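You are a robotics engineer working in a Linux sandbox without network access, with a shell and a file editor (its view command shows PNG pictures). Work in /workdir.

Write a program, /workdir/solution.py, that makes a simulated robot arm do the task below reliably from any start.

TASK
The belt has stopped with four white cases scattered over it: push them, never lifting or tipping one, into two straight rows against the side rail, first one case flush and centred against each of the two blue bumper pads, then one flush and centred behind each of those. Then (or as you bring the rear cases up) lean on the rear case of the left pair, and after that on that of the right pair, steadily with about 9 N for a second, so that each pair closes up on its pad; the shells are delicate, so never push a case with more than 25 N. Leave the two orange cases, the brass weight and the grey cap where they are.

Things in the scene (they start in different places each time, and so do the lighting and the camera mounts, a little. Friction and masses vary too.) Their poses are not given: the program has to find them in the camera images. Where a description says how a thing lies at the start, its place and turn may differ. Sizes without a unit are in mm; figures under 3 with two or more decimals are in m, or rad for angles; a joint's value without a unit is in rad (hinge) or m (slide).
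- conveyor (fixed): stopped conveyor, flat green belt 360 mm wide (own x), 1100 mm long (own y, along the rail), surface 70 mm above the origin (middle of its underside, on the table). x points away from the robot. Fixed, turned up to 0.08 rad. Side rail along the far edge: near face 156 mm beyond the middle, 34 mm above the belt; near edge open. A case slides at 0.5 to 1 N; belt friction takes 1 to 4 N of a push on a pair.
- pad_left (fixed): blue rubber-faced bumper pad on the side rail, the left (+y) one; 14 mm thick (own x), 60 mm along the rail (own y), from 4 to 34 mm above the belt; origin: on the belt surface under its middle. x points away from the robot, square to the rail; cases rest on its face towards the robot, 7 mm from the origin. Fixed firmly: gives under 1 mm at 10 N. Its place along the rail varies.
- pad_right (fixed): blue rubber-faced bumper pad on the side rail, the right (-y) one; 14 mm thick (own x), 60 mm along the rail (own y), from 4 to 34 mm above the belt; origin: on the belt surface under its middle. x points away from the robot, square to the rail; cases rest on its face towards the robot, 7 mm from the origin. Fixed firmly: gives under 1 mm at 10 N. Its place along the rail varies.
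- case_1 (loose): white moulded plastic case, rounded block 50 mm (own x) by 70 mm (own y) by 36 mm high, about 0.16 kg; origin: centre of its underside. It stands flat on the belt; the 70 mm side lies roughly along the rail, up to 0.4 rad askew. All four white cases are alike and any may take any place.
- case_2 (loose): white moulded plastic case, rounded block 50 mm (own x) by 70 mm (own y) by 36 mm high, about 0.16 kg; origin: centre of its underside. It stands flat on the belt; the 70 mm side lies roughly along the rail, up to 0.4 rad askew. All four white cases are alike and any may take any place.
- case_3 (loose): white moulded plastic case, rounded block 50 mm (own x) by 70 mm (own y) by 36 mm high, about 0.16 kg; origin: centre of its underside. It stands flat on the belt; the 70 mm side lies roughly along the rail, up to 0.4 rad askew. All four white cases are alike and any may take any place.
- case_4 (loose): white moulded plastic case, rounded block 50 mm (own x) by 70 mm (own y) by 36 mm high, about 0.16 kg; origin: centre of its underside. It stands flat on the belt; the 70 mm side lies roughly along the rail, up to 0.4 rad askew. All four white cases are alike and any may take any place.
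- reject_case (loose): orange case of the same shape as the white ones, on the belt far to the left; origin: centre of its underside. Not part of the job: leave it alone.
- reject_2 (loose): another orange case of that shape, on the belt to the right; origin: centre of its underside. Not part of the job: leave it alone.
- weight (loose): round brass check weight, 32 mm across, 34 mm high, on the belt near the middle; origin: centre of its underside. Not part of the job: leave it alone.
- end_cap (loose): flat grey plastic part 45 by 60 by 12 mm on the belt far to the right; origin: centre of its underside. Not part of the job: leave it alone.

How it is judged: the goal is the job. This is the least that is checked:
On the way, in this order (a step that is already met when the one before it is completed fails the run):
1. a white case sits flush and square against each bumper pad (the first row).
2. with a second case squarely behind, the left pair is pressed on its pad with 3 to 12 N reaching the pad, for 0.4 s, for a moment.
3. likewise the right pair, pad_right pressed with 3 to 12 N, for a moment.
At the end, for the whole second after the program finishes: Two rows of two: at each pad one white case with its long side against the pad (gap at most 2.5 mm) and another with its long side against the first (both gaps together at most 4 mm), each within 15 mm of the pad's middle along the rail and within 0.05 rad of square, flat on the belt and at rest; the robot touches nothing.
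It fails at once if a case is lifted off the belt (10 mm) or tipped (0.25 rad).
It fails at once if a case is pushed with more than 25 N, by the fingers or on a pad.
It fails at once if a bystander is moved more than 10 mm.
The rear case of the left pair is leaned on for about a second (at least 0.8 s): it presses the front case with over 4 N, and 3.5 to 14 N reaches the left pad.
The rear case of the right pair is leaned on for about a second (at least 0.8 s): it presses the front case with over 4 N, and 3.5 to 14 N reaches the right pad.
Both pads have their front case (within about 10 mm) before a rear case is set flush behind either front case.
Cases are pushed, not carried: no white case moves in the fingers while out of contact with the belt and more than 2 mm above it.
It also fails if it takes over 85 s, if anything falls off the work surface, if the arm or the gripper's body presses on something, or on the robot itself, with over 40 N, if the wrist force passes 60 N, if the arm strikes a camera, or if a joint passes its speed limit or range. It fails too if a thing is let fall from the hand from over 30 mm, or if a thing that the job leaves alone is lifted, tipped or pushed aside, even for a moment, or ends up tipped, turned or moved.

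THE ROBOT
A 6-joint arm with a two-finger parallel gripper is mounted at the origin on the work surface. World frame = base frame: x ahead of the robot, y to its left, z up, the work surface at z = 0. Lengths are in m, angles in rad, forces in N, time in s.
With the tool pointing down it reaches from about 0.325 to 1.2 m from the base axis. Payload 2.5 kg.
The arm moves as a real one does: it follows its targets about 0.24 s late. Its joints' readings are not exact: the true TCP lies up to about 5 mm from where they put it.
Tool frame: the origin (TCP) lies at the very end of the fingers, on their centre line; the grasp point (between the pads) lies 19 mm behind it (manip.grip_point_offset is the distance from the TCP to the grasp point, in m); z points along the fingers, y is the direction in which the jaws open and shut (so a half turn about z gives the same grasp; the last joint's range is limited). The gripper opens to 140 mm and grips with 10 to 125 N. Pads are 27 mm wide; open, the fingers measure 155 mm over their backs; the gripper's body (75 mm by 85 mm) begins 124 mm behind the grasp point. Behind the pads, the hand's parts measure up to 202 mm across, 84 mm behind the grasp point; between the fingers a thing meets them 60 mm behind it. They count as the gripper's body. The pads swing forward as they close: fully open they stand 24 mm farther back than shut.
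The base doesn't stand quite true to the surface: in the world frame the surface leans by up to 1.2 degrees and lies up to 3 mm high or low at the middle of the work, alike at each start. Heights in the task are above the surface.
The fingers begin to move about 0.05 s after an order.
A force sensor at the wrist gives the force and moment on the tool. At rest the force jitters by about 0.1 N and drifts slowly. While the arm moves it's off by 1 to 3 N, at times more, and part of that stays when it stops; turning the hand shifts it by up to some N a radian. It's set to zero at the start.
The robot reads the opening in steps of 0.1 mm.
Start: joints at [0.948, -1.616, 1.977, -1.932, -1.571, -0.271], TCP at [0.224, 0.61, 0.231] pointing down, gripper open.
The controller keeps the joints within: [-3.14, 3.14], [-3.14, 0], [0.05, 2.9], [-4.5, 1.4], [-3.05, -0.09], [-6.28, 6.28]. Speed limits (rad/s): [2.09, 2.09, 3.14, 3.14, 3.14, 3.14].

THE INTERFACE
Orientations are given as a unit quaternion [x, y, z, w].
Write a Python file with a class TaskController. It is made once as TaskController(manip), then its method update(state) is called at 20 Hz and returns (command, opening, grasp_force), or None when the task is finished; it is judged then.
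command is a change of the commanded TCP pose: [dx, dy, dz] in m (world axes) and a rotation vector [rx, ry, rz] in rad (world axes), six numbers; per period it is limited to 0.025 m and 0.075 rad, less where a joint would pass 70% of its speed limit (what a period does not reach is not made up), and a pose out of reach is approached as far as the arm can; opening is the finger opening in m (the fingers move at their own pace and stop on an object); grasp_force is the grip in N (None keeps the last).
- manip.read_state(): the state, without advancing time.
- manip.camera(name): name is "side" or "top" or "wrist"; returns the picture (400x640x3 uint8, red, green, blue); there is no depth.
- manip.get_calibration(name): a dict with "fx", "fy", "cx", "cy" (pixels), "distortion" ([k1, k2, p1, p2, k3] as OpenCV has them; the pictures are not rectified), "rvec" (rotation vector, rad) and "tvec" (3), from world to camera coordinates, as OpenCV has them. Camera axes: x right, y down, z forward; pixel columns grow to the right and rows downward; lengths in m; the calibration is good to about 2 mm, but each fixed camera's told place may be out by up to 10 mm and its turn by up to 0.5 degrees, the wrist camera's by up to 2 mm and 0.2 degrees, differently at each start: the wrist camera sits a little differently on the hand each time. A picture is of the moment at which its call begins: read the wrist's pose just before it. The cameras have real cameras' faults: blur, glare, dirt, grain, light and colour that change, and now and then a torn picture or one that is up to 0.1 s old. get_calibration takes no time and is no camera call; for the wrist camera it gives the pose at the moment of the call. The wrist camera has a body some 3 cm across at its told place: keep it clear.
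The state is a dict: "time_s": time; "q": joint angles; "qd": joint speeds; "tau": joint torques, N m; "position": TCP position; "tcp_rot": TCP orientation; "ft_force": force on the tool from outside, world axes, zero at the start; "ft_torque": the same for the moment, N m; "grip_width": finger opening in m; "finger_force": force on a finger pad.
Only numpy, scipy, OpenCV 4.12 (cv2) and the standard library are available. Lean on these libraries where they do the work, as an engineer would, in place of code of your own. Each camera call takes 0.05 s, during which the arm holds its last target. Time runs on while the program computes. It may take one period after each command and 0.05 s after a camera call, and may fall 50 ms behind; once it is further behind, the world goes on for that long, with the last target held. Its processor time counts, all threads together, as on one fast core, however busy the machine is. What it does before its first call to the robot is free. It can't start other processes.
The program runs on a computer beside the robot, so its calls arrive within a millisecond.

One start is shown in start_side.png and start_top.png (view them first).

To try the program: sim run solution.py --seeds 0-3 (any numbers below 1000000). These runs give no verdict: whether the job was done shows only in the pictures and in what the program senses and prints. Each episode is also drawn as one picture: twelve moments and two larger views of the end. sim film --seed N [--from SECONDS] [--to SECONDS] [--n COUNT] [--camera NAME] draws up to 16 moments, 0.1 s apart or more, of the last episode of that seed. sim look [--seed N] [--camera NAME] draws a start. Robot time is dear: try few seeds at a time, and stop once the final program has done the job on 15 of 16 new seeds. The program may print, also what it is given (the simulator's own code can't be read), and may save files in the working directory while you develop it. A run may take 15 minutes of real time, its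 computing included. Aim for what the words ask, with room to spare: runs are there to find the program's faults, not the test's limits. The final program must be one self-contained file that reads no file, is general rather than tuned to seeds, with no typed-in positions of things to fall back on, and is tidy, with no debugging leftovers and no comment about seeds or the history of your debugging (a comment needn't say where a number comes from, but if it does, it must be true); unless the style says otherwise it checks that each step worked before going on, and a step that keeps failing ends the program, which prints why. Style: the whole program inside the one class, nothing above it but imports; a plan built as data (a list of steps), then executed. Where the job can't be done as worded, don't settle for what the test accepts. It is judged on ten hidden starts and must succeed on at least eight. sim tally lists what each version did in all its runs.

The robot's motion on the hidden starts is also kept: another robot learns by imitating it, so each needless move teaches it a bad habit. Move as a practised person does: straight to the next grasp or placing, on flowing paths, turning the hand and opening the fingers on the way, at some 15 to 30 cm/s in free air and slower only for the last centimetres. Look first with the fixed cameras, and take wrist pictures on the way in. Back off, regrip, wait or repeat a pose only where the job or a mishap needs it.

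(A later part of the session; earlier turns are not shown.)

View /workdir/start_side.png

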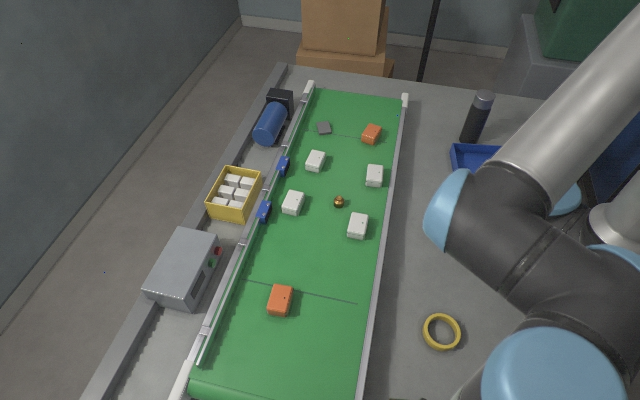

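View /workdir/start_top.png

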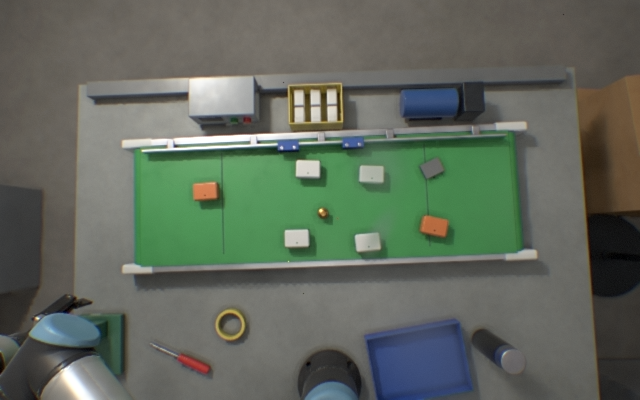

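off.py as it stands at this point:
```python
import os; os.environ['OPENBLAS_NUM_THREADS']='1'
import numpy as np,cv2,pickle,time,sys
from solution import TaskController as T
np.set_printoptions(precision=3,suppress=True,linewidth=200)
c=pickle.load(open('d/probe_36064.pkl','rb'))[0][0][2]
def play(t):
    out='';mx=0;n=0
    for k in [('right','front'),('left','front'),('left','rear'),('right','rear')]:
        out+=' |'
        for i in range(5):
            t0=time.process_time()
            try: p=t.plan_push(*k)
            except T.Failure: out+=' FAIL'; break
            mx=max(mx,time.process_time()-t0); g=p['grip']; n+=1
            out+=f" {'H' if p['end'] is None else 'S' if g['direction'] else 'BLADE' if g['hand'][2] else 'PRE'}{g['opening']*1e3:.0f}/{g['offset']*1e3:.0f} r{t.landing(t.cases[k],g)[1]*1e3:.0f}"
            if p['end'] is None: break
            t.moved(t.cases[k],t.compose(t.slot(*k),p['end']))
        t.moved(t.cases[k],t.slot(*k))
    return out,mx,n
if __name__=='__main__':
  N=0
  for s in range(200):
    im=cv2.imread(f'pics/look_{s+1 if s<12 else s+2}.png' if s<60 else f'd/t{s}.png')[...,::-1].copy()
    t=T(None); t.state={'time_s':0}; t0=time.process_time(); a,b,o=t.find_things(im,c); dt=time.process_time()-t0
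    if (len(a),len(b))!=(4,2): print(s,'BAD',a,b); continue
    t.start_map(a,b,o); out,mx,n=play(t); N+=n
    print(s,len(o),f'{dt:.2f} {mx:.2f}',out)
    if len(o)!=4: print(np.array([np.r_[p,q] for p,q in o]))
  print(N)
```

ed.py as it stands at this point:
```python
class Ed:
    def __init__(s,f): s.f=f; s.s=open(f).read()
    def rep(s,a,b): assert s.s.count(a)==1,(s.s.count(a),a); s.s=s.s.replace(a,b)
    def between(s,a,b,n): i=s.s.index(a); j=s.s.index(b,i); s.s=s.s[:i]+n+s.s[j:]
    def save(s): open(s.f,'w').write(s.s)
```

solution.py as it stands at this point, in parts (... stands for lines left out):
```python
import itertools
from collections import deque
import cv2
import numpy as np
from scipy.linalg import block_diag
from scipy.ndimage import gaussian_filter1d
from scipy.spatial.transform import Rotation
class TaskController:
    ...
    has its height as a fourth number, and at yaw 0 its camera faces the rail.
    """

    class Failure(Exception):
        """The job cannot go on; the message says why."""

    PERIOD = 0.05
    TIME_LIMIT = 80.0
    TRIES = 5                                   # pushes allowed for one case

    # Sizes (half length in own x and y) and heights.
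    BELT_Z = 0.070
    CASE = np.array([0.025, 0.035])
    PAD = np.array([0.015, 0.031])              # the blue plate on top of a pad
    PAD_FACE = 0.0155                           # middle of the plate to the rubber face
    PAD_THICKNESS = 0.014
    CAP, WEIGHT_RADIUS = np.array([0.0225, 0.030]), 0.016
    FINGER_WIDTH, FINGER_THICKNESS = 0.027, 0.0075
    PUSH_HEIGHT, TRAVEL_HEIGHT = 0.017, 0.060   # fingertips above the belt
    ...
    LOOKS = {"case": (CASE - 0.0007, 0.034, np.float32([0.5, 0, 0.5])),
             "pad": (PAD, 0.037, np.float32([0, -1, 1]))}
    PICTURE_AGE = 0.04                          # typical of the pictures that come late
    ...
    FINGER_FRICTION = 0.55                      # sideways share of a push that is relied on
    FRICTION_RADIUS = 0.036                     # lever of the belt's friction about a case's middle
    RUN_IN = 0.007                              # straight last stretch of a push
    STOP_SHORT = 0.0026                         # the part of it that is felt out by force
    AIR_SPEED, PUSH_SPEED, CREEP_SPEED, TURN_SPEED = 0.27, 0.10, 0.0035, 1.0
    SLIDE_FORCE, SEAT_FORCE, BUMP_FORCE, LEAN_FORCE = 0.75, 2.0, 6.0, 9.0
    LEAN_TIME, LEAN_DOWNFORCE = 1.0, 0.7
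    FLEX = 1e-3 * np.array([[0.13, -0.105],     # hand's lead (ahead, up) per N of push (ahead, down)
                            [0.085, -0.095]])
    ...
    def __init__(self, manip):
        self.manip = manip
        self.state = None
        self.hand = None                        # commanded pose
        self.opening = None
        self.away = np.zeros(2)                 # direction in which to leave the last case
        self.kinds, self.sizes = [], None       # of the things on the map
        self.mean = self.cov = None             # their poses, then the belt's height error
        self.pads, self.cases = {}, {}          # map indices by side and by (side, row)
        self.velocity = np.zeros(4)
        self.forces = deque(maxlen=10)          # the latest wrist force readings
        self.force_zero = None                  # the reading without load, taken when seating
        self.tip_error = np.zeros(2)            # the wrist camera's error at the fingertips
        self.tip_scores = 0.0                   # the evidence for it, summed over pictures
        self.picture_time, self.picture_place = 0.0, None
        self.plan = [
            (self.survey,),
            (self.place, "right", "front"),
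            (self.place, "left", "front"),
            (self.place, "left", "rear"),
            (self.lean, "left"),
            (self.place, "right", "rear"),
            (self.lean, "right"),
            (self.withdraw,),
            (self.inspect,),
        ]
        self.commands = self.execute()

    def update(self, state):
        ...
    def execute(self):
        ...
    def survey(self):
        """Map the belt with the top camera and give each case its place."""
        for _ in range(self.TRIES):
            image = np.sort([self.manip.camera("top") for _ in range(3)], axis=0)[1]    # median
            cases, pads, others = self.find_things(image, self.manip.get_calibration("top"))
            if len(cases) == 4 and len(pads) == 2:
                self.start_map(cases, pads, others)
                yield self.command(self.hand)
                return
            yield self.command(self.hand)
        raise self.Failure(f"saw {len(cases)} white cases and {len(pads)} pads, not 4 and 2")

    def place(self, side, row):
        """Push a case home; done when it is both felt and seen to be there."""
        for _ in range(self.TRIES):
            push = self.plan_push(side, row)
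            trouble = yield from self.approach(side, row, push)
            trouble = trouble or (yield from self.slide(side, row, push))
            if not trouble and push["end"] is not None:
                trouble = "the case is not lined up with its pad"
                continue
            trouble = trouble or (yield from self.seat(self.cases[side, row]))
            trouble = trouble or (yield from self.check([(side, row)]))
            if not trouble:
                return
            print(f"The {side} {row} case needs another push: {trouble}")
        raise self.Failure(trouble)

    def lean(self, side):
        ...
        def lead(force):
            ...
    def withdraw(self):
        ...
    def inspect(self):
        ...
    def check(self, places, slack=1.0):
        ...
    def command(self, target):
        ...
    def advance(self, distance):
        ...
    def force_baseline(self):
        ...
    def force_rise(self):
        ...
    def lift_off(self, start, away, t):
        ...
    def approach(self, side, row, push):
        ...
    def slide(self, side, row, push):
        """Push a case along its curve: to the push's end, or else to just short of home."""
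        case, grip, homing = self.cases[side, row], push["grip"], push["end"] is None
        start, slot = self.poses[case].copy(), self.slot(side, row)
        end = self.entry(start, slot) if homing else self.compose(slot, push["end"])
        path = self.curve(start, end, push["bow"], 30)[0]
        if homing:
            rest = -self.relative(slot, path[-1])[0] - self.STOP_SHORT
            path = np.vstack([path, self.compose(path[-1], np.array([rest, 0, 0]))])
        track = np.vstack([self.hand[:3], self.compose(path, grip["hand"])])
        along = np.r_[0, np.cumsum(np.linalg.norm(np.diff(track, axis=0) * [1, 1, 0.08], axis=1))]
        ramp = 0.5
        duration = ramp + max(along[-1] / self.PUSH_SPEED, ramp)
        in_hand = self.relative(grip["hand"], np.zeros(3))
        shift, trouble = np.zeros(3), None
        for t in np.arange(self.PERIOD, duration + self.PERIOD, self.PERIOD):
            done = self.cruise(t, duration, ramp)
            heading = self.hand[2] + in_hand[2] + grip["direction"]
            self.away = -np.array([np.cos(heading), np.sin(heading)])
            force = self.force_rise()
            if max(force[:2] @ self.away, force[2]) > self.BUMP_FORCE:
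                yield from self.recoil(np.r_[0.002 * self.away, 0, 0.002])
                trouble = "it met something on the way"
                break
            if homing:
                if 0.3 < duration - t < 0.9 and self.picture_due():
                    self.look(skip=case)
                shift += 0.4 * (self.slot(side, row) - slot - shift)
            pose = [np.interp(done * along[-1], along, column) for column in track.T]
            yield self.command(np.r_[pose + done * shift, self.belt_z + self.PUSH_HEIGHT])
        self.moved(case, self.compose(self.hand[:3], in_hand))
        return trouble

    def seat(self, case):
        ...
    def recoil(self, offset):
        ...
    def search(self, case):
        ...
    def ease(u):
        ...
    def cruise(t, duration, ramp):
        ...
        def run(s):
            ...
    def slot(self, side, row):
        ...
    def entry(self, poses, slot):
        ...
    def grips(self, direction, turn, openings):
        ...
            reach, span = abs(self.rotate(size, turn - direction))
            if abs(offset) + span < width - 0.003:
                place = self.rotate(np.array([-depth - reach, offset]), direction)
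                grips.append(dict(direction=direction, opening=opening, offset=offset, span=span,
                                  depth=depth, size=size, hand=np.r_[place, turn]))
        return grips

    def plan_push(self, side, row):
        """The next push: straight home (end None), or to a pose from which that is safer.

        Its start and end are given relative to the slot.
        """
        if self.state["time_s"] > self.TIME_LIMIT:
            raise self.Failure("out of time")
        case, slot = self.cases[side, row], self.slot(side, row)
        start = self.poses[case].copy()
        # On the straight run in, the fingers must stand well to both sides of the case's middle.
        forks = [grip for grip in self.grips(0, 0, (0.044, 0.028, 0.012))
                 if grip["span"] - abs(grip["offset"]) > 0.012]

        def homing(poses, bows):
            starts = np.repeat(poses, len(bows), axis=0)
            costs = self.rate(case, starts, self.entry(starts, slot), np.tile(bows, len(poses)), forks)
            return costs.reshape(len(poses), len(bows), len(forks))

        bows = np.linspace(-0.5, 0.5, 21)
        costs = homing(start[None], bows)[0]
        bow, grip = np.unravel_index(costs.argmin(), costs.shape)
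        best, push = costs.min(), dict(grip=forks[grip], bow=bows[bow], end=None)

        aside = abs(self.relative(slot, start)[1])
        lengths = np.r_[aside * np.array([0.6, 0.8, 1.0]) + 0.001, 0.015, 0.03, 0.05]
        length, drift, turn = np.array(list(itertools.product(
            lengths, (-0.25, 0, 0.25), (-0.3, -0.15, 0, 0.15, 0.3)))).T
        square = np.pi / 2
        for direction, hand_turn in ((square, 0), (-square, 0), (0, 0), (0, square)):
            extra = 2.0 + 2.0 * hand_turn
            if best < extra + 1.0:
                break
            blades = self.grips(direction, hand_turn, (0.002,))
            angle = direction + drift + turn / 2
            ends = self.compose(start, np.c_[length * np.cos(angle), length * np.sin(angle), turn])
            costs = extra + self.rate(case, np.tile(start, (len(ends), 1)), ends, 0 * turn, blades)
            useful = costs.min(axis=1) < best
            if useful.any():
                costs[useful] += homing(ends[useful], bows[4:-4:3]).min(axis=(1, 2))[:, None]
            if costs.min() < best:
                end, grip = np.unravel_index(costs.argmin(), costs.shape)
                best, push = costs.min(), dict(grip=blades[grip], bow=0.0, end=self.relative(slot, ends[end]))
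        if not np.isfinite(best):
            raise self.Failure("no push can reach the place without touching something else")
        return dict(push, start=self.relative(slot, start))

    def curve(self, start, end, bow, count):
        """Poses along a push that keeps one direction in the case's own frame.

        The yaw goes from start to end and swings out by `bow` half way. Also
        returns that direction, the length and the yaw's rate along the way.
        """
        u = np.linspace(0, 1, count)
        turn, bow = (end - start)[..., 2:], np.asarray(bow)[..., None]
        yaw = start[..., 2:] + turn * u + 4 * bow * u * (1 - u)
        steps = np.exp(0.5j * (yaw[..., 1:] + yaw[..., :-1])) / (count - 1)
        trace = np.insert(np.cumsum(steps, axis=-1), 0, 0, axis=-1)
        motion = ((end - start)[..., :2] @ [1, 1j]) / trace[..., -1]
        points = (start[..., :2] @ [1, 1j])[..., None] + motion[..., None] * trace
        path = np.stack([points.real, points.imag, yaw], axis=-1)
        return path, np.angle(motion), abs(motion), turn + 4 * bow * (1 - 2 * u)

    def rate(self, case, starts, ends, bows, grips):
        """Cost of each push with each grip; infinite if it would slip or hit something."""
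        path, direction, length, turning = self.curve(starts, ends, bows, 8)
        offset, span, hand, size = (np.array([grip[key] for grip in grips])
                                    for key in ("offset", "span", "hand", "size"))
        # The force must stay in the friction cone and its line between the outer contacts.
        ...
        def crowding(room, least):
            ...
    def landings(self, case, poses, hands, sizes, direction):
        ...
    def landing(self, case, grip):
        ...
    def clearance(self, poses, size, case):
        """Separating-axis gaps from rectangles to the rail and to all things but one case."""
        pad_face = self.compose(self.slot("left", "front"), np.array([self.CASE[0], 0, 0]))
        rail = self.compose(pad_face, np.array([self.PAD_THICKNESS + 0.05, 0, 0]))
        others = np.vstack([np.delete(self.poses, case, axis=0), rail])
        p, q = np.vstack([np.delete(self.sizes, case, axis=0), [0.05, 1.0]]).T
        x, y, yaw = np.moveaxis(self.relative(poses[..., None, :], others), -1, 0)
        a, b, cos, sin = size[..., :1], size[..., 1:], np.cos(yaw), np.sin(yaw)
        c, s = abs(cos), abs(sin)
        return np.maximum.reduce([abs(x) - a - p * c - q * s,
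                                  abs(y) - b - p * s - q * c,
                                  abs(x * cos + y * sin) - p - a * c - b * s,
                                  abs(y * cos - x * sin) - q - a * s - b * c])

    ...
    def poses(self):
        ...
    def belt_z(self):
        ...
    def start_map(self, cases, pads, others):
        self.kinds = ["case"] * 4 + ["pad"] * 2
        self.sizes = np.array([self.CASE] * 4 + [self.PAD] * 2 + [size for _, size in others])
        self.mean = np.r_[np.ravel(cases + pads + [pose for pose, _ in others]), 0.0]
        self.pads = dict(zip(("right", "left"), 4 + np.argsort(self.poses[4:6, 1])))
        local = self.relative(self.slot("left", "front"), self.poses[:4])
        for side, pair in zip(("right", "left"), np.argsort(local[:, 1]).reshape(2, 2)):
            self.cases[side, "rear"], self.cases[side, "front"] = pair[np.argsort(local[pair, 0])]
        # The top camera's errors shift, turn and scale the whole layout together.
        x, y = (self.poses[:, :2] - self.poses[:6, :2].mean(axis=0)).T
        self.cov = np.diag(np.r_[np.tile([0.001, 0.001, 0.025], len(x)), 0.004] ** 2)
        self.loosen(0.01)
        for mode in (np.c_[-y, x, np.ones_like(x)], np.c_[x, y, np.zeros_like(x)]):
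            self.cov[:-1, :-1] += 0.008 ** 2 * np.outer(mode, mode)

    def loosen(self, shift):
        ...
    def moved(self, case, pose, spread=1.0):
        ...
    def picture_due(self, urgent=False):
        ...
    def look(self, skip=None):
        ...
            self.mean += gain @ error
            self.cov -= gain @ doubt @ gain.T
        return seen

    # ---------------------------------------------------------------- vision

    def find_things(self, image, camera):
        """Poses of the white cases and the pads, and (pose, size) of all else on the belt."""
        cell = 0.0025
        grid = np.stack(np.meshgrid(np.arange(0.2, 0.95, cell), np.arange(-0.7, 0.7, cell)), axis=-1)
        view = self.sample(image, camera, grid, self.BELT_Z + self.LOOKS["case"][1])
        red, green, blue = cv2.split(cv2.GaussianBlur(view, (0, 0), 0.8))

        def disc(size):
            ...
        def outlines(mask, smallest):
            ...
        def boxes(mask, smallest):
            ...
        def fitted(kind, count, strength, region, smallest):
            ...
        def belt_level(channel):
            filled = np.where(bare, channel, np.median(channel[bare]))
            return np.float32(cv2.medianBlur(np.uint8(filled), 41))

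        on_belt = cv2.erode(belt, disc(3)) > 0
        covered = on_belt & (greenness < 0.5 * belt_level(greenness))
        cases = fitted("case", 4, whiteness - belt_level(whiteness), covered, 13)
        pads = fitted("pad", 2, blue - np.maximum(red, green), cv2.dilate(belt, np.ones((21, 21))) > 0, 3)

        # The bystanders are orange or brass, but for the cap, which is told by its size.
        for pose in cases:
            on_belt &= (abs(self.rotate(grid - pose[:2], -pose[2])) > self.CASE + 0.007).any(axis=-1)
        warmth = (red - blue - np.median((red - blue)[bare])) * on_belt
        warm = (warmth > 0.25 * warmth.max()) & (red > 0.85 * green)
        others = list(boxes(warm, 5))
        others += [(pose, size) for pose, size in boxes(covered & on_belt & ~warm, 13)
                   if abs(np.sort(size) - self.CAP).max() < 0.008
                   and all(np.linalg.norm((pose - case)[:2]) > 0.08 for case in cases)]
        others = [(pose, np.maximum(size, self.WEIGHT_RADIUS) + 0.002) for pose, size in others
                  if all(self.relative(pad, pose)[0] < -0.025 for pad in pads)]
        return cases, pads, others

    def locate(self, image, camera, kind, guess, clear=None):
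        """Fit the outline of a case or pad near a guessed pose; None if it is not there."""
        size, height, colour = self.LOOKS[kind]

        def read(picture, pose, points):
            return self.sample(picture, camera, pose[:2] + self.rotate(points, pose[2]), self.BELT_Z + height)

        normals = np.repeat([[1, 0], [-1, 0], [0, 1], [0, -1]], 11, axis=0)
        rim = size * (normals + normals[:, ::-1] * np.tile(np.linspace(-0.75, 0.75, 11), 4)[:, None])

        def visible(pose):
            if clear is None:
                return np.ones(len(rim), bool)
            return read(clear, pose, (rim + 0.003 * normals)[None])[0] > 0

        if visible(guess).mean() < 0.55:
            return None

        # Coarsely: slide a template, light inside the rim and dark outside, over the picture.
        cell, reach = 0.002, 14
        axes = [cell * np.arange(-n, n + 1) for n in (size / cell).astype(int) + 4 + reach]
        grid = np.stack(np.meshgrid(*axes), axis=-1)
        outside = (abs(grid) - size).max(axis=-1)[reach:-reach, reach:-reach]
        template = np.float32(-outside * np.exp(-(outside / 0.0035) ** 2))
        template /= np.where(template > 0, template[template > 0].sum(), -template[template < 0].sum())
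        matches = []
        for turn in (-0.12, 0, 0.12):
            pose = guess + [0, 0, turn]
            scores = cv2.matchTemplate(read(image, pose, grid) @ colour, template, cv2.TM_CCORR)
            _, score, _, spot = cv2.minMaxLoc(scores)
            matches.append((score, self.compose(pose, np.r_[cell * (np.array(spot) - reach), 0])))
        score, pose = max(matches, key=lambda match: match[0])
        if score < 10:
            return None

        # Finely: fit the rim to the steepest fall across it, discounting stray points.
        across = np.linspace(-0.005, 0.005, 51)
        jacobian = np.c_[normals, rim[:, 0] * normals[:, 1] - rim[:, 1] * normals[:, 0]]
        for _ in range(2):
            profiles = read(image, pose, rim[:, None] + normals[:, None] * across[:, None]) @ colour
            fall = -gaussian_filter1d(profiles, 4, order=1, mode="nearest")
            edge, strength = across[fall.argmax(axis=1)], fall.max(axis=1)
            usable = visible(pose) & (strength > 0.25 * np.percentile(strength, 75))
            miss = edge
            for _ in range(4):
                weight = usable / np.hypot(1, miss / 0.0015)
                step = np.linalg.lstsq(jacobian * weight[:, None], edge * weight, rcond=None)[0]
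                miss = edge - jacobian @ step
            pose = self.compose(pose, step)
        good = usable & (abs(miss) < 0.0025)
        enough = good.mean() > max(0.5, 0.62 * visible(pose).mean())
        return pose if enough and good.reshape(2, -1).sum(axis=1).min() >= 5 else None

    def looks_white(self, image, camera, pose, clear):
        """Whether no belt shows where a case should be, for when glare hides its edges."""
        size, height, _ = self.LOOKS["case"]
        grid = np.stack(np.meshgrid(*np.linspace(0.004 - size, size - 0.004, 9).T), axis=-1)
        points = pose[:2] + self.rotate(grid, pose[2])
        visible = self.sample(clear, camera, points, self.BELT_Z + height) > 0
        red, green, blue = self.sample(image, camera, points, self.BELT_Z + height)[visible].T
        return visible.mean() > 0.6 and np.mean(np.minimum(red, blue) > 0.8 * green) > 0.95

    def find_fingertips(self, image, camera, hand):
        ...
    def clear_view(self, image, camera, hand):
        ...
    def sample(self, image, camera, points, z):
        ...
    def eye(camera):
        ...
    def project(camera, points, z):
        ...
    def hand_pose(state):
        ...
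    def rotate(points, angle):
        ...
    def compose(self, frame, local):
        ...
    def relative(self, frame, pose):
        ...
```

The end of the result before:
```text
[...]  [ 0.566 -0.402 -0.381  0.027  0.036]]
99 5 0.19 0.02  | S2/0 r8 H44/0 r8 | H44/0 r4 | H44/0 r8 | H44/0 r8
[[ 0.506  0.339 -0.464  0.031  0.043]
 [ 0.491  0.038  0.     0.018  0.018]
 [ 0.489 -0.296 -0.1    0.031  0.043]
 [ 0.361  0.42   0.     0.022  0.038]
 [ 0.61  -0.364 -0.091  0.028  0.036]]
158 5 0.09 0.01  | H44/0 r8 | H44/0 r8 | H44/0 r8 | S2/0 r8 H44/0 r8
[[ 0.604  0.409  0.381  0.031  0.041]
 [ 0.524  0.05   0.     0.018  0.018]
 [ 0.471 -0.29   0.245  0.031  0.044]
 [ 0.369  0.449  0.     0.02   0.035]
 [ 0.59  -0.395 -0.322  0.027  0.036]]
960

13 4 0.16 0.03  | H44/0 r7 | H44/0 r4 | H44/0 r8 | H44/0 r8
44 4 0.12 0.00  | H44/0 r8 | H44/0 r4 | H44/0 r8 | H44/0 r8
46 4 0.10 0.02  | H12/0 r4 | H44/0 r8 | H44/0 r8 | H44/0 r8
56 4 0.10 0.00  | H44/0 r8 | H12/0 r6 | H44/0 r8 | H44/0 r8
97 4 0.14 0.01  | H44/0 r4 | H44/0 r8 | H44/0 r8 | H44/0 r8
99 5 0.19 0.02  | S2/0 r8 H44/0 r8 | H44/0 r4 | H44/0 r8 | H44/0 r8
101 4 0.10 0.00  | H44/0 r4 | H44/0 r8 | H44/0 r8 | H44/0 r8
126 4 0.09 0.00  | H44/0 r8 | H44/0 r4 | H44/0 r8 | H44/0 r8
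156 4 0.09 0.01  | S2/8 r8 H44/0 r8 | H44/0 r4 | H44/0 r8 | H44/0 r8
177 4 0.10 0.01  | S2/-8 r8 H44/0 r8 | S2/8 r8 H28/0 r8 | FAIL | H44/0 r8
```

```bash
cd /workdir; cat > rec.py <<'E'
from off import *
def load(s):
    t=T(None); t.state={'time_s':0}; t.start_map(*t.find_things(cv2.imread(f'd/t{s}.png')[...,::-1].copy(),c)); return t
t=load(177); print(t.relative(t.slot('left','rear'),t.poses),t.sizes[6:],t.cases)
cv2.imwrite('m.png',cv2.resize(cv2.imread('d/t177.png')[115:305,190:510],None,fx=3,fy=3,interpolation=2))
for k in (('left','front'),('left','rear')):
  for d in ([0,.01,0],[0,-.02,0],[-.003,.012,.1],[-.003,0,0],[-.01,.01,.2],[-.02,0,.4],[-.012,-.006,.05],[.001,.009,0],[-.005,.005,.02]):
    t=load(100); t.moved(t.cases['left','front'],t.slot('left','front')); t.moved(t.cases[k],t.compose(t.slot(*k),np.array(d))); o=[]
    for i in range(4):
        try: p=t.plan_push(*k)
        except T.Failure: o.append('FAIL'); break
        o.append(p['end'])
        if p['end'] is None: break
        t.moved(t.cases[k],t.compose(t.slot(*k),p['end']))
    print(k,d,o)
E
python3 rec.py
```

View /workdir/m.png

```text
[[-0.002  0.061  0.243]
 [-0.024 -0.214 -0.521]
 [-0.136 -0.181  0.173]
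 [-0.128  0.053  0.097]
 [ 0.091  0.     0.02 ]
 [ 0.091 -0.179 -0.013]
 [-0.083  0.309  0.101]
 [-0.059 -0.034  0.03 ]
 [-0.173 -0.437 -0.614]
 [-0.011 -0.442 -0.112]] [[0.031 0.042]
 [0.018 0.018]
 [0.033 0.043]
 [0.028 0.035]] {('right', 'rear'): np.int64(2), ('right', 'front'): np.int64(1), ('left', 'rear'): np.int64(3), ('left', 'front'): np.int64(0)}
('left', 'front') [0, 0.01, 0] [array([-0.003, -0.001,  0.   ]), None]
('left', 'front') [0, -0.02, 0] [array([-0.005,  0.   ,  0.   ]), None]
('left', 'front') [-0.003, 0.012, 0.1] [array([-0.005, -0.003,  0.1  ]), None]
('left', 'front') [-0.003, 0, 0] [None]
('left', 'front') [-0.01, 0.01, 0.2] [array([-0.007,  0.003,  0.05 ]), None]
('left', 'front') [-0.02, 0, 0.4] [array([-0.019, -0.001,  0.25 ]), None]
('left', 'front') [-0.012, -0.006, 0.05] [None]
('left', 'front') [0.001, 0.009, 0] [array([-0.001, -0.001,  0.   ]), None]
('left', 'front') [-0.005, 0.005, 0.02] [array([-0.006, -0.001,  0.02 ]), None]
('left', 'rear') [0, 0.01, 0] [array([-0.003, -0.001,  0.   ]), None]
('left', 'rear') [0, -0.02, 0] [array([-0.005,  0.   ,  0.   ]), None]
('left', 'rear') [-0.003, 0.012, 0.1] [array([-0.005, -0.003,  0.1  ]), None]
('left', 'rear') [-0.003, 0, 0] [None]
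('left', 'rear') [-0.01, 0.01, 0.2] [array([-0.007,  0.003,  0.05 ]), None]
('left', 'rear') [-0.02, 0, 0.4] [array([-0.019, -0.001,  0.25 ]), None]
('left', 'rear') [-0.012, -0.006, 0.05] [None]
('left', 'rear') [0.001, 0.009, 0] [array([-0.001, -0.001,  0.   ]), None]
('left', 'rear') [-0.005, 0.005, 0.02] [array([-0.006, -0.001,  0.02 ]), None]
```

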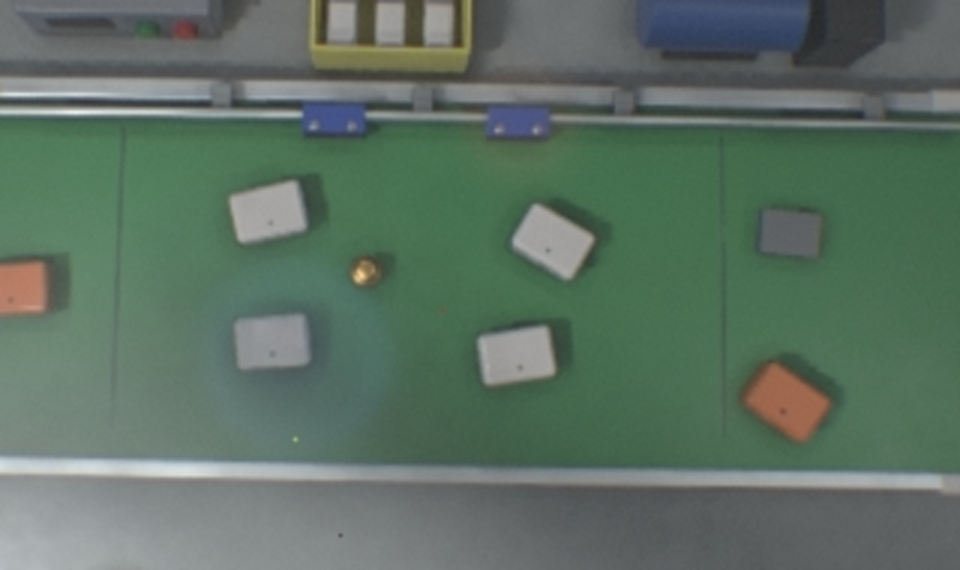

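```bash
cd /workdir; python3 - <<'E'
from ed import Ed
e=Ed('solution.py')
e.between("    def plan_push(","    def curve(",'''    def plan_push(self, side, row):
        """The next push for a case, with its start and end relative to the slot.

        The end is None for a push right home. That aims at the pad's middle,
        or a little beside it if a bystander leaves no other way.
        """
        if self.state["time_s"] > self.TIME_LIMIT:
            raise self.Failure("out of time")
        case, slot = self.cases[side, row], self.slot(side, row)
        start = self.poses[case].copy()
        for aside, planner in itertools.product((0, 0.005, -0.005), (self.shortest_way, self.detour)):
            aim = np.array([0, aside, 0])
            cost, grip, bow, end = planner(case, start, self.compose(slot, aim))
            if np.isfinite(cost):
                return dict(grip=grip, bow=bow, aim=aim, start=self.relative(slot, start),
                            end=None if end is None else self.relative(slot, end))
        raise self.Failure("no push can reach the place without touching something else")

    def steer(self, case, starts, ends, bows=21):
        """Cost, grip and bow of the best push from behind between each start and end."""
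        # To run straight at the end, the fingers must stand well to both sides of the case's middle.
        grips = [grip for grip in self.grips(0, 0, (0.044, 0.028, 0.012))
                 if grip["span"] - abs(grip["offset"]) > 0.012]
        swings = np.linspace(-0.5, 0.5, bows)
        costs = self.rate(case, np.repeat(starts, bows, axis=0), np.repeat(ends, bows, axis=0),
                          np.tile(swings, len(starts)), grips).reshape(len(starts), -1)
        bow, grip = np.divmod(costs.argmin(axis=1), len(grips))
        return list(zip(costs.min(axis=1), [grips[i] for i in grip], swings[bow]))

    def shortest_way(self, case, start, goal):
        """Cost, grip, bow and end of a push home, or of a nudge that makes that push safer."""
        best = (*self.steer(case, start[None], self.entry(start[None], goal))[0], None)
        aside = abs(self.relative(goal, start)[1])
        lengths = np.r_[aside * np.array([0.6, 0.8, 1.0]) + 0.001, 0.015, 0.03, 0.05]
        length, drift, turn = np.array(list(itertools.product(
            lengths, (-0.25, 0, 0.25), (-0.3, -0.15, 0, 0.15, 0.3)))).T
        square = np.pi / 2
        for direction, hand_turn in ((square, 0), (-square, 0), (0, 0), (0, square)):
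            extra = 2.0 + 2.0 * hand_turn
            if best[0] < extra + 1.0:
                break
            grips = self.grips(direction, hand_turn, (0.002,))
            angle = direction + drift + turn / 2
            ends = self.compose(start, np.c_[length * np.cos(angle), length * np.sin(angle), turn])
            costs = extra + self.rate(case, np.tile(start, (len(ends), 1)), ends, 0 * turn, grips)
            useful = costs.min(axis=1) < best[0]
            if useful.any():
                onward = self.steer(case, ends[useful], self.entry(ends[useful], goal), bows=9)
                costs[useful] += [[cost] for cost, _, _ in onward]
            if costs.min() < best[0]:
                end, grip = np.unravel_index(costs.argmin(), costs.shape)
                best = costs.min(), grips[grip], 0.0, ends[end]
        return best

    def detour(self, case, start, goal):
        """The same for a push that passes an obstacle and ends beside the goal."""
        ends = self.compose(goal, np.array(list(itertools.product(
            (-0.01, -0.025), (-0.055, -0.035, 0.035, 0.055), [0]))))
        ways = [(cost + self.shortest_way(case, end, goal)[0] if np.isfinite(cost) else cost, grip, bow, end)
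                for (cost, grip, bow), end in zip(self.steer(case, np.tile(start, (len(ends), 1)), ends), ends)]
        return min(ways, key=lambda way: way[0])

''')
e.rep('''        end = self.entry(start, slot) if homing else self.compose(slot, push["end"])
''','''        end = (self.entry(start, self.compose(slot, push["aim"])) if homing
               else self.compose(slot, push["end"]))
''')
e.rep("TIME_LIMIT = 80.0","TIME_LIMIT = 75.0                           # no push is begun later than this")
import re
s=e.s
s=re.sub(r'\bgrips\b','stances',s); s=re.sub(r'\bgrip\b','stance',s); e.s=s
e.rep('''        for _ in range(self.TRIES):
            image =''','''        for _ in range(3):
            image =''')
e.rep("len(pads) == 2:","len(pads) == 2 and len(others) >= 3:")
e.rep('''f"saw {len(cases)} white cases and {len(pads)} pads, not 4 and 2"''','''f"saw only {len(cases)} white cases, {len(pads)} pads and {len(others)} bystanders"''')
e.save()
E
sed -i "s/\['grip'\]/['stance']/g" off.py tail.py; python3 off.py > off.txt;  grep -E 'FAIL|BAD|BLADE|PRE|H12|S[^|]*S' off.txt; tail -1 off.txt; cat solution.py tail.py > dev.py;  sim run dev.py --seeds 177,56,46,32
```

```text
46 4 0.13 0.04  | H12/0 r4 | H44/0 r8 | H44/0 r8 | H44/0 r8
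56 4 0.14 0.00  | H44/0 r8 | H12/0 r6 | H44/0 r8 | H44/0 r8
177 4 0.15 0.10  | S2/-8 r8 H44/0 r8 | S2/8 r8 H28/0 r8 | PRE44/0 r8 S2/0 r8 H28/8 r7 | H44/0 r8
963
seed 177: ran (20.77 s, 0.17 s of it while the program computed)
  peaks (forces smoothed over 0.04 s; joint_speed as a share of its limit): {'wrist_N': 11.45, 'joint_speed': 0.3}
  printed:
    0.3 right front at [ -74.1  -34.5 -527.9] -> [ -55.6   12.  -227.9] o0.002 off-0.008 bow0.00 room8
    5.9 right front at [ -55.6   12.  -227.9] -> home o0.044 off0 bow0.00 room8
        check [ 0.3  0.3 -5.8] inhand [39.   0.5 -5.7] dz -3.7 seat 1.1s tip [-2.8 -0.8]
    10.3 left front at [-51.7  61.3 241.1] -> [-30.9   2.6 -58.9] o0.002 off0 bow0.00 room8
    14.3 left front at [-30.9   2.6 -58.9] -> home o0.028 off0 bow0.00 room6
        check [ 0.2 -0.2 -8.9] inhand [38.9 -0.1 -9.3] dz -3.0 seat 1.0s tip [-2.8 -0.8]
    Stopped at 'place left rear': no push can reach the place without touching something else
    d/run_364142.pkl
seed 56: ran (29.31 s, 0.06 s of it while the program computed)
  peaks (forces smoothed over 0.04 s; joint_speed as a share of its limit): {'wrist_N': 14.3, 'joint_speed': 0.3}
  printed:
    0.3 right front at [-63.  -38.2 164.6] -> home o0.044 off0 bow0.15 room8
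        check [-1.2 -0.9 -8.6] inhand [ 37.1  -1.4 -10.5] dz -4.5 seat 1.0s tip [-1.6 -0.8]
    7.3 left front at [-91.5 -23.1 163.1] -> home o0.044 off0 bow0.10 room3
        check [-1.2  0.5 -3.3] inhand [37.   0.3 -3.5] dz -3.4 seat 1.2s tip [-1.6 -0.8]
    12.4 left rear at [-116.    69.7 -214.2] -> home o0.044 off0 bow-0.20 room8
        check [-0.9  1.3 13. ] inhand [37.7  1.2 13.4] dz -3.2 seat 1.3s tip [-1.6 -0.8]
        lean 1.4s max 10.6 last second 9.4..10.6 [-10.   -1.8   1.4]
    19.6 right rear at [-130.6  -51.5  185.5] -> home o0.044 off0 bow0.15 room8
        check [-1.1 -2.1  9.5] inhand [37.5 -1.9  8.8] dz -3.7 seat 1.2s tip [-1.6 -0.8]
        lean 1.4s max 10.3 last second 9.1..10.3 [-9.5 -2.4  1. ]
        check [-0.6 -2.1  6.4] [ 0.5 -0.6 -3.1] [-0.1  0.5  5.9] [ 1.   0.1 -2.1]
    Both pairs are lined up and were pressed.
    d/run_678937.pkl
seed 46: ran (32.37 s, 0.07 s of it while the program computed)
  peaks (forces smoothed over 0.04 s; joint_speed as a share of its limit): {'wrist_N': 13.28, 'joint_speed': 0.3}
  printed:
    0.3 right front at [-98.1 -15.8 -81.3] -> [-95.7  14.1 -81.3] o0.002 off0 bow0.00 room8
    5.7 right front at [-95.7  14.1 -81.3] -> home o0.044 off0 bow-0.05 room8
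        check [-0.5  0.3  3.8] inhand [37.8  0.   3.9] dz -3.3 seat 1.2s tip [-1.6  0. ]
    10.5 left front at [-56.5 -10.3 296. ] -> home o0.044 off0 bow0.00 room8
        check [-0.6  0.6  4.1] inhand [37.8  0.   4. ] dz -3.3 seat 1.1s tip [-1.6  0. ]
    15.2 left rear at [-187.7   55.    67.4] -> home o0.044 off0 bow-0.15 room8
        check [0.1 2.1 0. ] inhand [38.8  1.8 -0.2] dz -2.8 seat 1.0s tip [-2.  0.]
        lean 1.4s max 10.2 last second 9.3..10.2 [-9.8 -1.2  1.6]
    22.9 right rear at [-138.2  -53.2 -246.9] -> home o0.044 off0 bow0.15 room8
        check [-0.1 -3.4 -0.3] inhand [38.9 -3.2 -1.3] dz -1.9 seat 0.9s tip [-2.  0.]
        lean 1.4s max 10.5 last second 9.3..10.5 [-9.6 -1.6  1. ]
        check [ 0.5 -3.5 -1.2] [0.  0.6 4.5] [0.4 1.5 4.6] [1.7 0.5 2.4]
    Both pairs are lined up and were pressed.
    d/run_55127.pkl
seed 32: ran (1.9 s)
  peaks (forces smoothed over 0.04 s; joint_speed as a share of its limit): {'wrist_N': 0.03, 'joint_speed': 0.0}
  printed:
    Stopped at 'survey': saw only 3 white cases, 2 pads and 4 bystanders
    d/run_328730.pkl
seed 32 drawn, picture: /workdir/pics/film_13_32.png
seed 46 drawn, picture: /workdir/pics/film_13_46.png
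seed 56 drawn, picture: /workdir/pics/film_13_56.png
seed 177 drawn, picture: /workdir/pics/film_13_177.png
4 run
```

```bash
cd /workdir; cat > dbg.py <<'E'
from off import *
P=pickle.load(open('d/run_328730.pkl','rb'))[0]
class D(T):
    def locate(s,im,c,k,g,clear=None):
        r=super().locate(im,c,k,g,clear); print(k,g,r); return r
im=np.sort([p['im'] for p in P[:3]],0)[1]
t=D(None); print(t.find_things(im,P[0]['c'])[2])
a=cv2.resize(im[220:290,220:290,::-1],(600,600),interpolation=2)
P=pickle.load(open('d/run_364142.pkl','rb'))[0]
t=T(None); t.state={'time_s':0}; im=np.sort([p['im'] for p in P[:3]],0)[1]; t.start_map(*t.find_things(im,P[0]['c'])); t.mean=P[-1]['mean']
print(t.relative(t.slot('left','rear'),t.poses),t.sizes[6:])
out=[a]
for p in P[3:]:
    m=p['mean']; g=np.stack(np.meshgrid(np.linspace(.05,-.05,600),np.linspace(.05,-.05,600),indexing='ij'),-1)
    w=m[21:23]; px=t.project(p['c'],w,.08)
    if 20<px[1]<230 and len(out)<3:
        o=np.uint8(t.sample(p['im'],p['c'],w+g,.09+m[-1]))[...,::-1].copy(); cv2.circle(o,(300,300),96,(0,0,255)); out.append(o)
cv2.imwrite('m.png',np.hstack(out))
E
python3 dbg.py
```

View /workdir/m.png

```text
case [0.381 0.214 0.   ] None
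case [0.576 0.148 0.   ] [ 0.577  0.148 -0.086]
case [ 0.434 -0.062  0.   ] [ 0.433 -0.063 -0.156]
case [ 0.521 -0.14  -0.245] [ 0.521 -0.14  -0.229]
case [ 0.617 -0.369  0.   ] None
pad [0.69  0.129 0.   ] [0.687 0.128 0.022]
pad [ 0.684 -0.081  0.   ] [ 0.681 -0.081 -0.036]
[(array([0.584, 0.432, 0.18 ]), array([0.032, 0.042])), (array([0.49 , 0.011, 0.   ]), array([0.018, 0.018])), (array([ 0.459, -0.263,  0.245]), array([0.031, 0.043])), (array([ 0.616, -0.369,  0.   ]), array([0.025, 0.035]))]
[[ 0.051 -0.18  -0.006]
 [ 0.05  -0.    -0.009]
 [-0.135 -0.179  0.166]
 [-0.126  0.054  0.116]
 [ 0.091  0.    -0.001]
 [ 0.091 -0.18   0.002]
 [-0.079  0.306 -0.005]
 [-0.059 -0.034 -0.469]
 [-0.175 -0.436 -0.593]
 [-0.013 -0.443 -0.005]] [[0.031 0.041]
 [0.018 0.018]
 [0.033 0.043]
 [0.026 0.035]]
```

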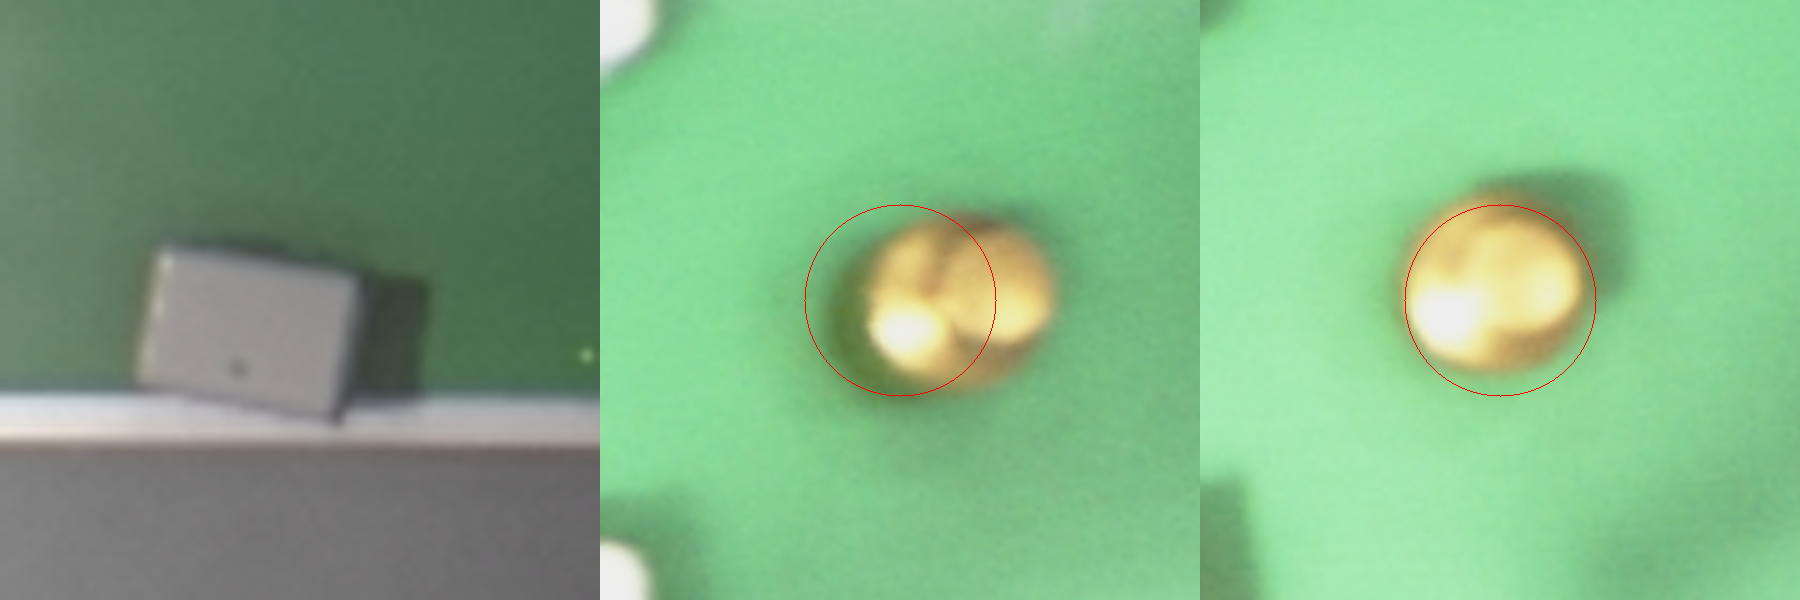

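```bash
cd /workdir; python3 - <<'E'
from ed import Ed
e=Ed('solution.py')
e.between("        matches = []\n","    def looks_white",'''        turns = (-0.12, 0, 0.12)
        scores = np.array([cv2.matchTemplate(read(image, guess + [0, 0, turn], grid) @ colour,
                                             template, cv2.TM_CCORR) for turn in turns])
        near = np.pad(np.ones((7, 7)), reach - 3)
        peaks = {np.unravel_index(part.argmax(), scores.shape) for part in (scores, scores * near)
                 if part.max() > 10}

        # Finely: fit the rim to the steepest fall across it, discounting stray points.
        across = np.linspace(-0.005, 0.005, 51)
        jacobian = np.c_[normals, rim[:, 0] * normals[:, 1] - rim[:, 1] * normals[:, 0]]
        found, best = None, 0.5
        for turn, row, column in sorted(peaks):
            pose = self.compose(guess + [0, 0, turns[turn]], cell * np.array([column - reach, row - reach, 0]))
            for _ in range(2):
                profiles = read(image, pose, rim[:, None] + normals[:, None] * across[:, None]) @ colour
                fall = -gaussian_filter1d(profiles, 4, order=1, mode="nearest")
                edge, strength = across[fall.argmax(axis=1)], fall.max(axis=1)
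                usable = visible(pose) & (strength > 0.25 * np.percentile(strength, 75))
                miss = edge
                for _ in range(4):
                    weight = usable / np.hypot(1, miss / 0.0015)
                    step = np.linalg.lstsq(jacobian * weight[:, None], edge * weight, rcond=None)[0]
                    miss = edge - jacobian @ step
                pose = self.compose(pose, step)
            good = usable & (abs(miss) < 0.0025)
            both_ways = good.reshape(2, -1).sum(axis=1).min() >= 5
            if both_ways and good.mean() > max(best, 0.62 * visible(pose).mean()):
                found, best = pose, good.mean()
        return found

''')
e.between("        others = [(pose, np.maximum(size","        return cases, pads, others",'''        others = [(pose, np.r_[size, 0] if size.max() > 1.5 * self.WEIGHT_RADIUS
                   else np.array([0, 0, self.WEIGHT_RADIUS]))
                  for pose, size in others if all(self.relative(pad, pose)[0] < -0.025 for pad in pads)]
''')
e.rep("        self.sizes = np.array([self.CASE] * 4 + [self.PAD] * 2 + [size for _, size in others])","""        self.shapes = np.array([[*self.CASE, 0]] * 4 + [[*self.PAD, 0]] * 2
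                               + [shape + [0, 0, self.BYSTANDER_MARGIN] for _, shape in others])""")
e.rep("        self.kinds, self.sizes = [], None       # of the things on the map","        self.kinds = []                         # of the things that the wrist camera tracks\n        self.shapes = None                      # of all things on the map: half size, rounding")
e.rep("p, q = np.vstack([np.delete(self.sizes, case, axis=0), [0.05, 1.0]]).T","p, q, rounding = np.vstack([np.delete(self.shapes, case, axis=0), [0.05, 1.0, 0]]).T")
e.rep("- q - a * s - b * c])","- q - a * s - b * c]) - rounding")
e.rep("and (pose, size) of all else","and (pose, shape) of all else")
e.rep("    RUN_IN =","    BYSTANDER_MARGIN = 0.002                    # on top of the room kept from everything\n    RUN_IN =")
e.save()
E
python3 off.py > off.txt;  grep -E 'FAIL|BAD|BLADE|PRE|H12|S[^|]*S' off.txt; tail -1 off.txt; cat solution.py tail.py > dev.py;  sim run dev.py --seeds 177,32
```

```text
46 4 0.11 0.03  | H12/0 r4 | H44/0 r8 | H44/0 r8 | H44/0 r8
56 4 0.11 0.00  | H44/0 r8 | H12/0 r6 | H44/0 r8 | H44/0 r8
177 4 0.13 0.10  | S2/-8 r8 H44/0 r8 | S2/8 r8 H28/0 r8 | PRE44/0 r8 S2/0 r8 H28/8 r8 | H44/0 r8
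957
seed 177: ran (40.73 s, 0.18 s of it while the program computed)
  peaks (forces smoothed over 0.04 s; joint_speed as a share of its limit): {'wrist_N': 12.78, 'joint_speed': 0.3}
  printed:
    0.3 right front at [ -74.1  -34.5 -527.9] -> [ -55.6   12.  -227.9] o0.002 off-0.008 bow0.00 room8
    6.0 right front at [ -55.6   12.  -227.9] -> home o0.044 off0 bow0.00 room8
        check [ 0.3  0.2 -8.6] inhand [39.   0.4 -8.5] dz -3.7 seat 1.0s tip [-2.8 -0.8]
    10.3 left front at [-51.8  61.3 241.5] -> [-30.9   2.6 -58.5] o0.002 off0 bow0.00 room8
    14.4 left front at [-30.9   2.6 -58.5] -> home o0.028 off0 bow0.00 room6
        check [ -0.2  -0.1 -12.8] inhand [ 38.6  -0.  -13.1] dz -3.1 seat 1.0s tip [-2.8 -0.8]
    18.5 left rear at [-125.7   54.   115. ] -> [-10.  55.   0.] o0.044 off0 bow0.00 room8
    22.7 left rear at [-10.  55.   0.] -> [-10.   5.   0.] o0.002 off0 bow0.00 room8
    25.8 left rear at [-10.   5.   0.] -> home o0.028 off0.008 bow0.00 room7
        check [  1.5   3.6 -18.5] inhand [ 40.2  -8.4 -18.4] dz -3.5 seat 1.0s tip [-2.8 -0.8]
        lean 1.4s max 10.0 last second 8.7..10.0 [-9.6 -1.5  1.3]
    31.3 right rear at [-134.6    2.6  166.2] -> home o0.044 off0 bow0.00 room8
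        check [  1.3  -1.1 -26.5] inhand [ 40.2  -1.2 -26.7] dz -4.8 seat 1.1s tip [-2.8 -0.8]
        lean 1.4s max 10.1 last second 9.3..10.1 [-9.4 -1.8  0.7]
        check [  0.8  -1.  -12.6] [ 0.1  0.1 -0.9] [ 0.3  2.6 -7.7] [ 0.8 -0.1  2.8]
    Both pairs are lined up and were pressed.
    d/run_364142.pkl
seed 32: ran (29.85 s, 0.05 s of it while the program computed)
  peaks (forces smoothed over 0.04 s; joint_speed as a share of its limit): {'wrist_N': 13.77, 'joint_speed': 0.33}
  printed:
    0.2 right front at [-116.9  -64.7 -196.3] -> home o0.044 off0 bow0.20 room8
        check [ 1.  -5.5 -4.2] inhand [40.  -5.9 -3.5] dz -3.9 seat 0.9s tip [-3.6  0. ]
    7.4 left front at [-71.2  15.8 -57.1] -> home o0.044 off0 bow-0.05 room8
        check [-0.5 -0.9 -3.8] inhand [38.7 -0.9 -3.5] dz -3.2 seat 0.8s tip [-3.6  0. ]
    12.2 left rear at [-219.9   73.9 -177.1] -> home o0.044 off0 bow-0.20 room8
        check [-0.7  0.7  9.1] inhand [38.9  0.7  9.6] dz -4.0 seat 1.0s tip [-3.6  0. ]
        lean 1.4s max 10.5 last second 9.4..10.5 [-10.   -1.    1.6]
    20.5 right rear at [-157.1   12.3 -131.8] -> home o0.044 off0 bow0.00 room8
        check [ 0.2 -1.6  5.2] inhand [39.3 -1.3  4.1] dz -1.9 seat 0.8s tip [-3.6  0. ]
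        lean 1.4s max 10.2 last second 9.3..10.2 [-10.   -1.8   1.3]
        check [ 0.7 -1.6  2.4] [ 1.8 -5.4 -3.2] [ 0.4 -0.1 -1.4] [ 1.4 -1.3 -4.4]
    Both pairs are lined up and were pressed.
    d/run_328730.pkl
seed 32 drawn, picture: /workdir/pics/film_15_32.png
seed 177 drawn, picture: /workdir/pics/film_15_177.png
2 run
```

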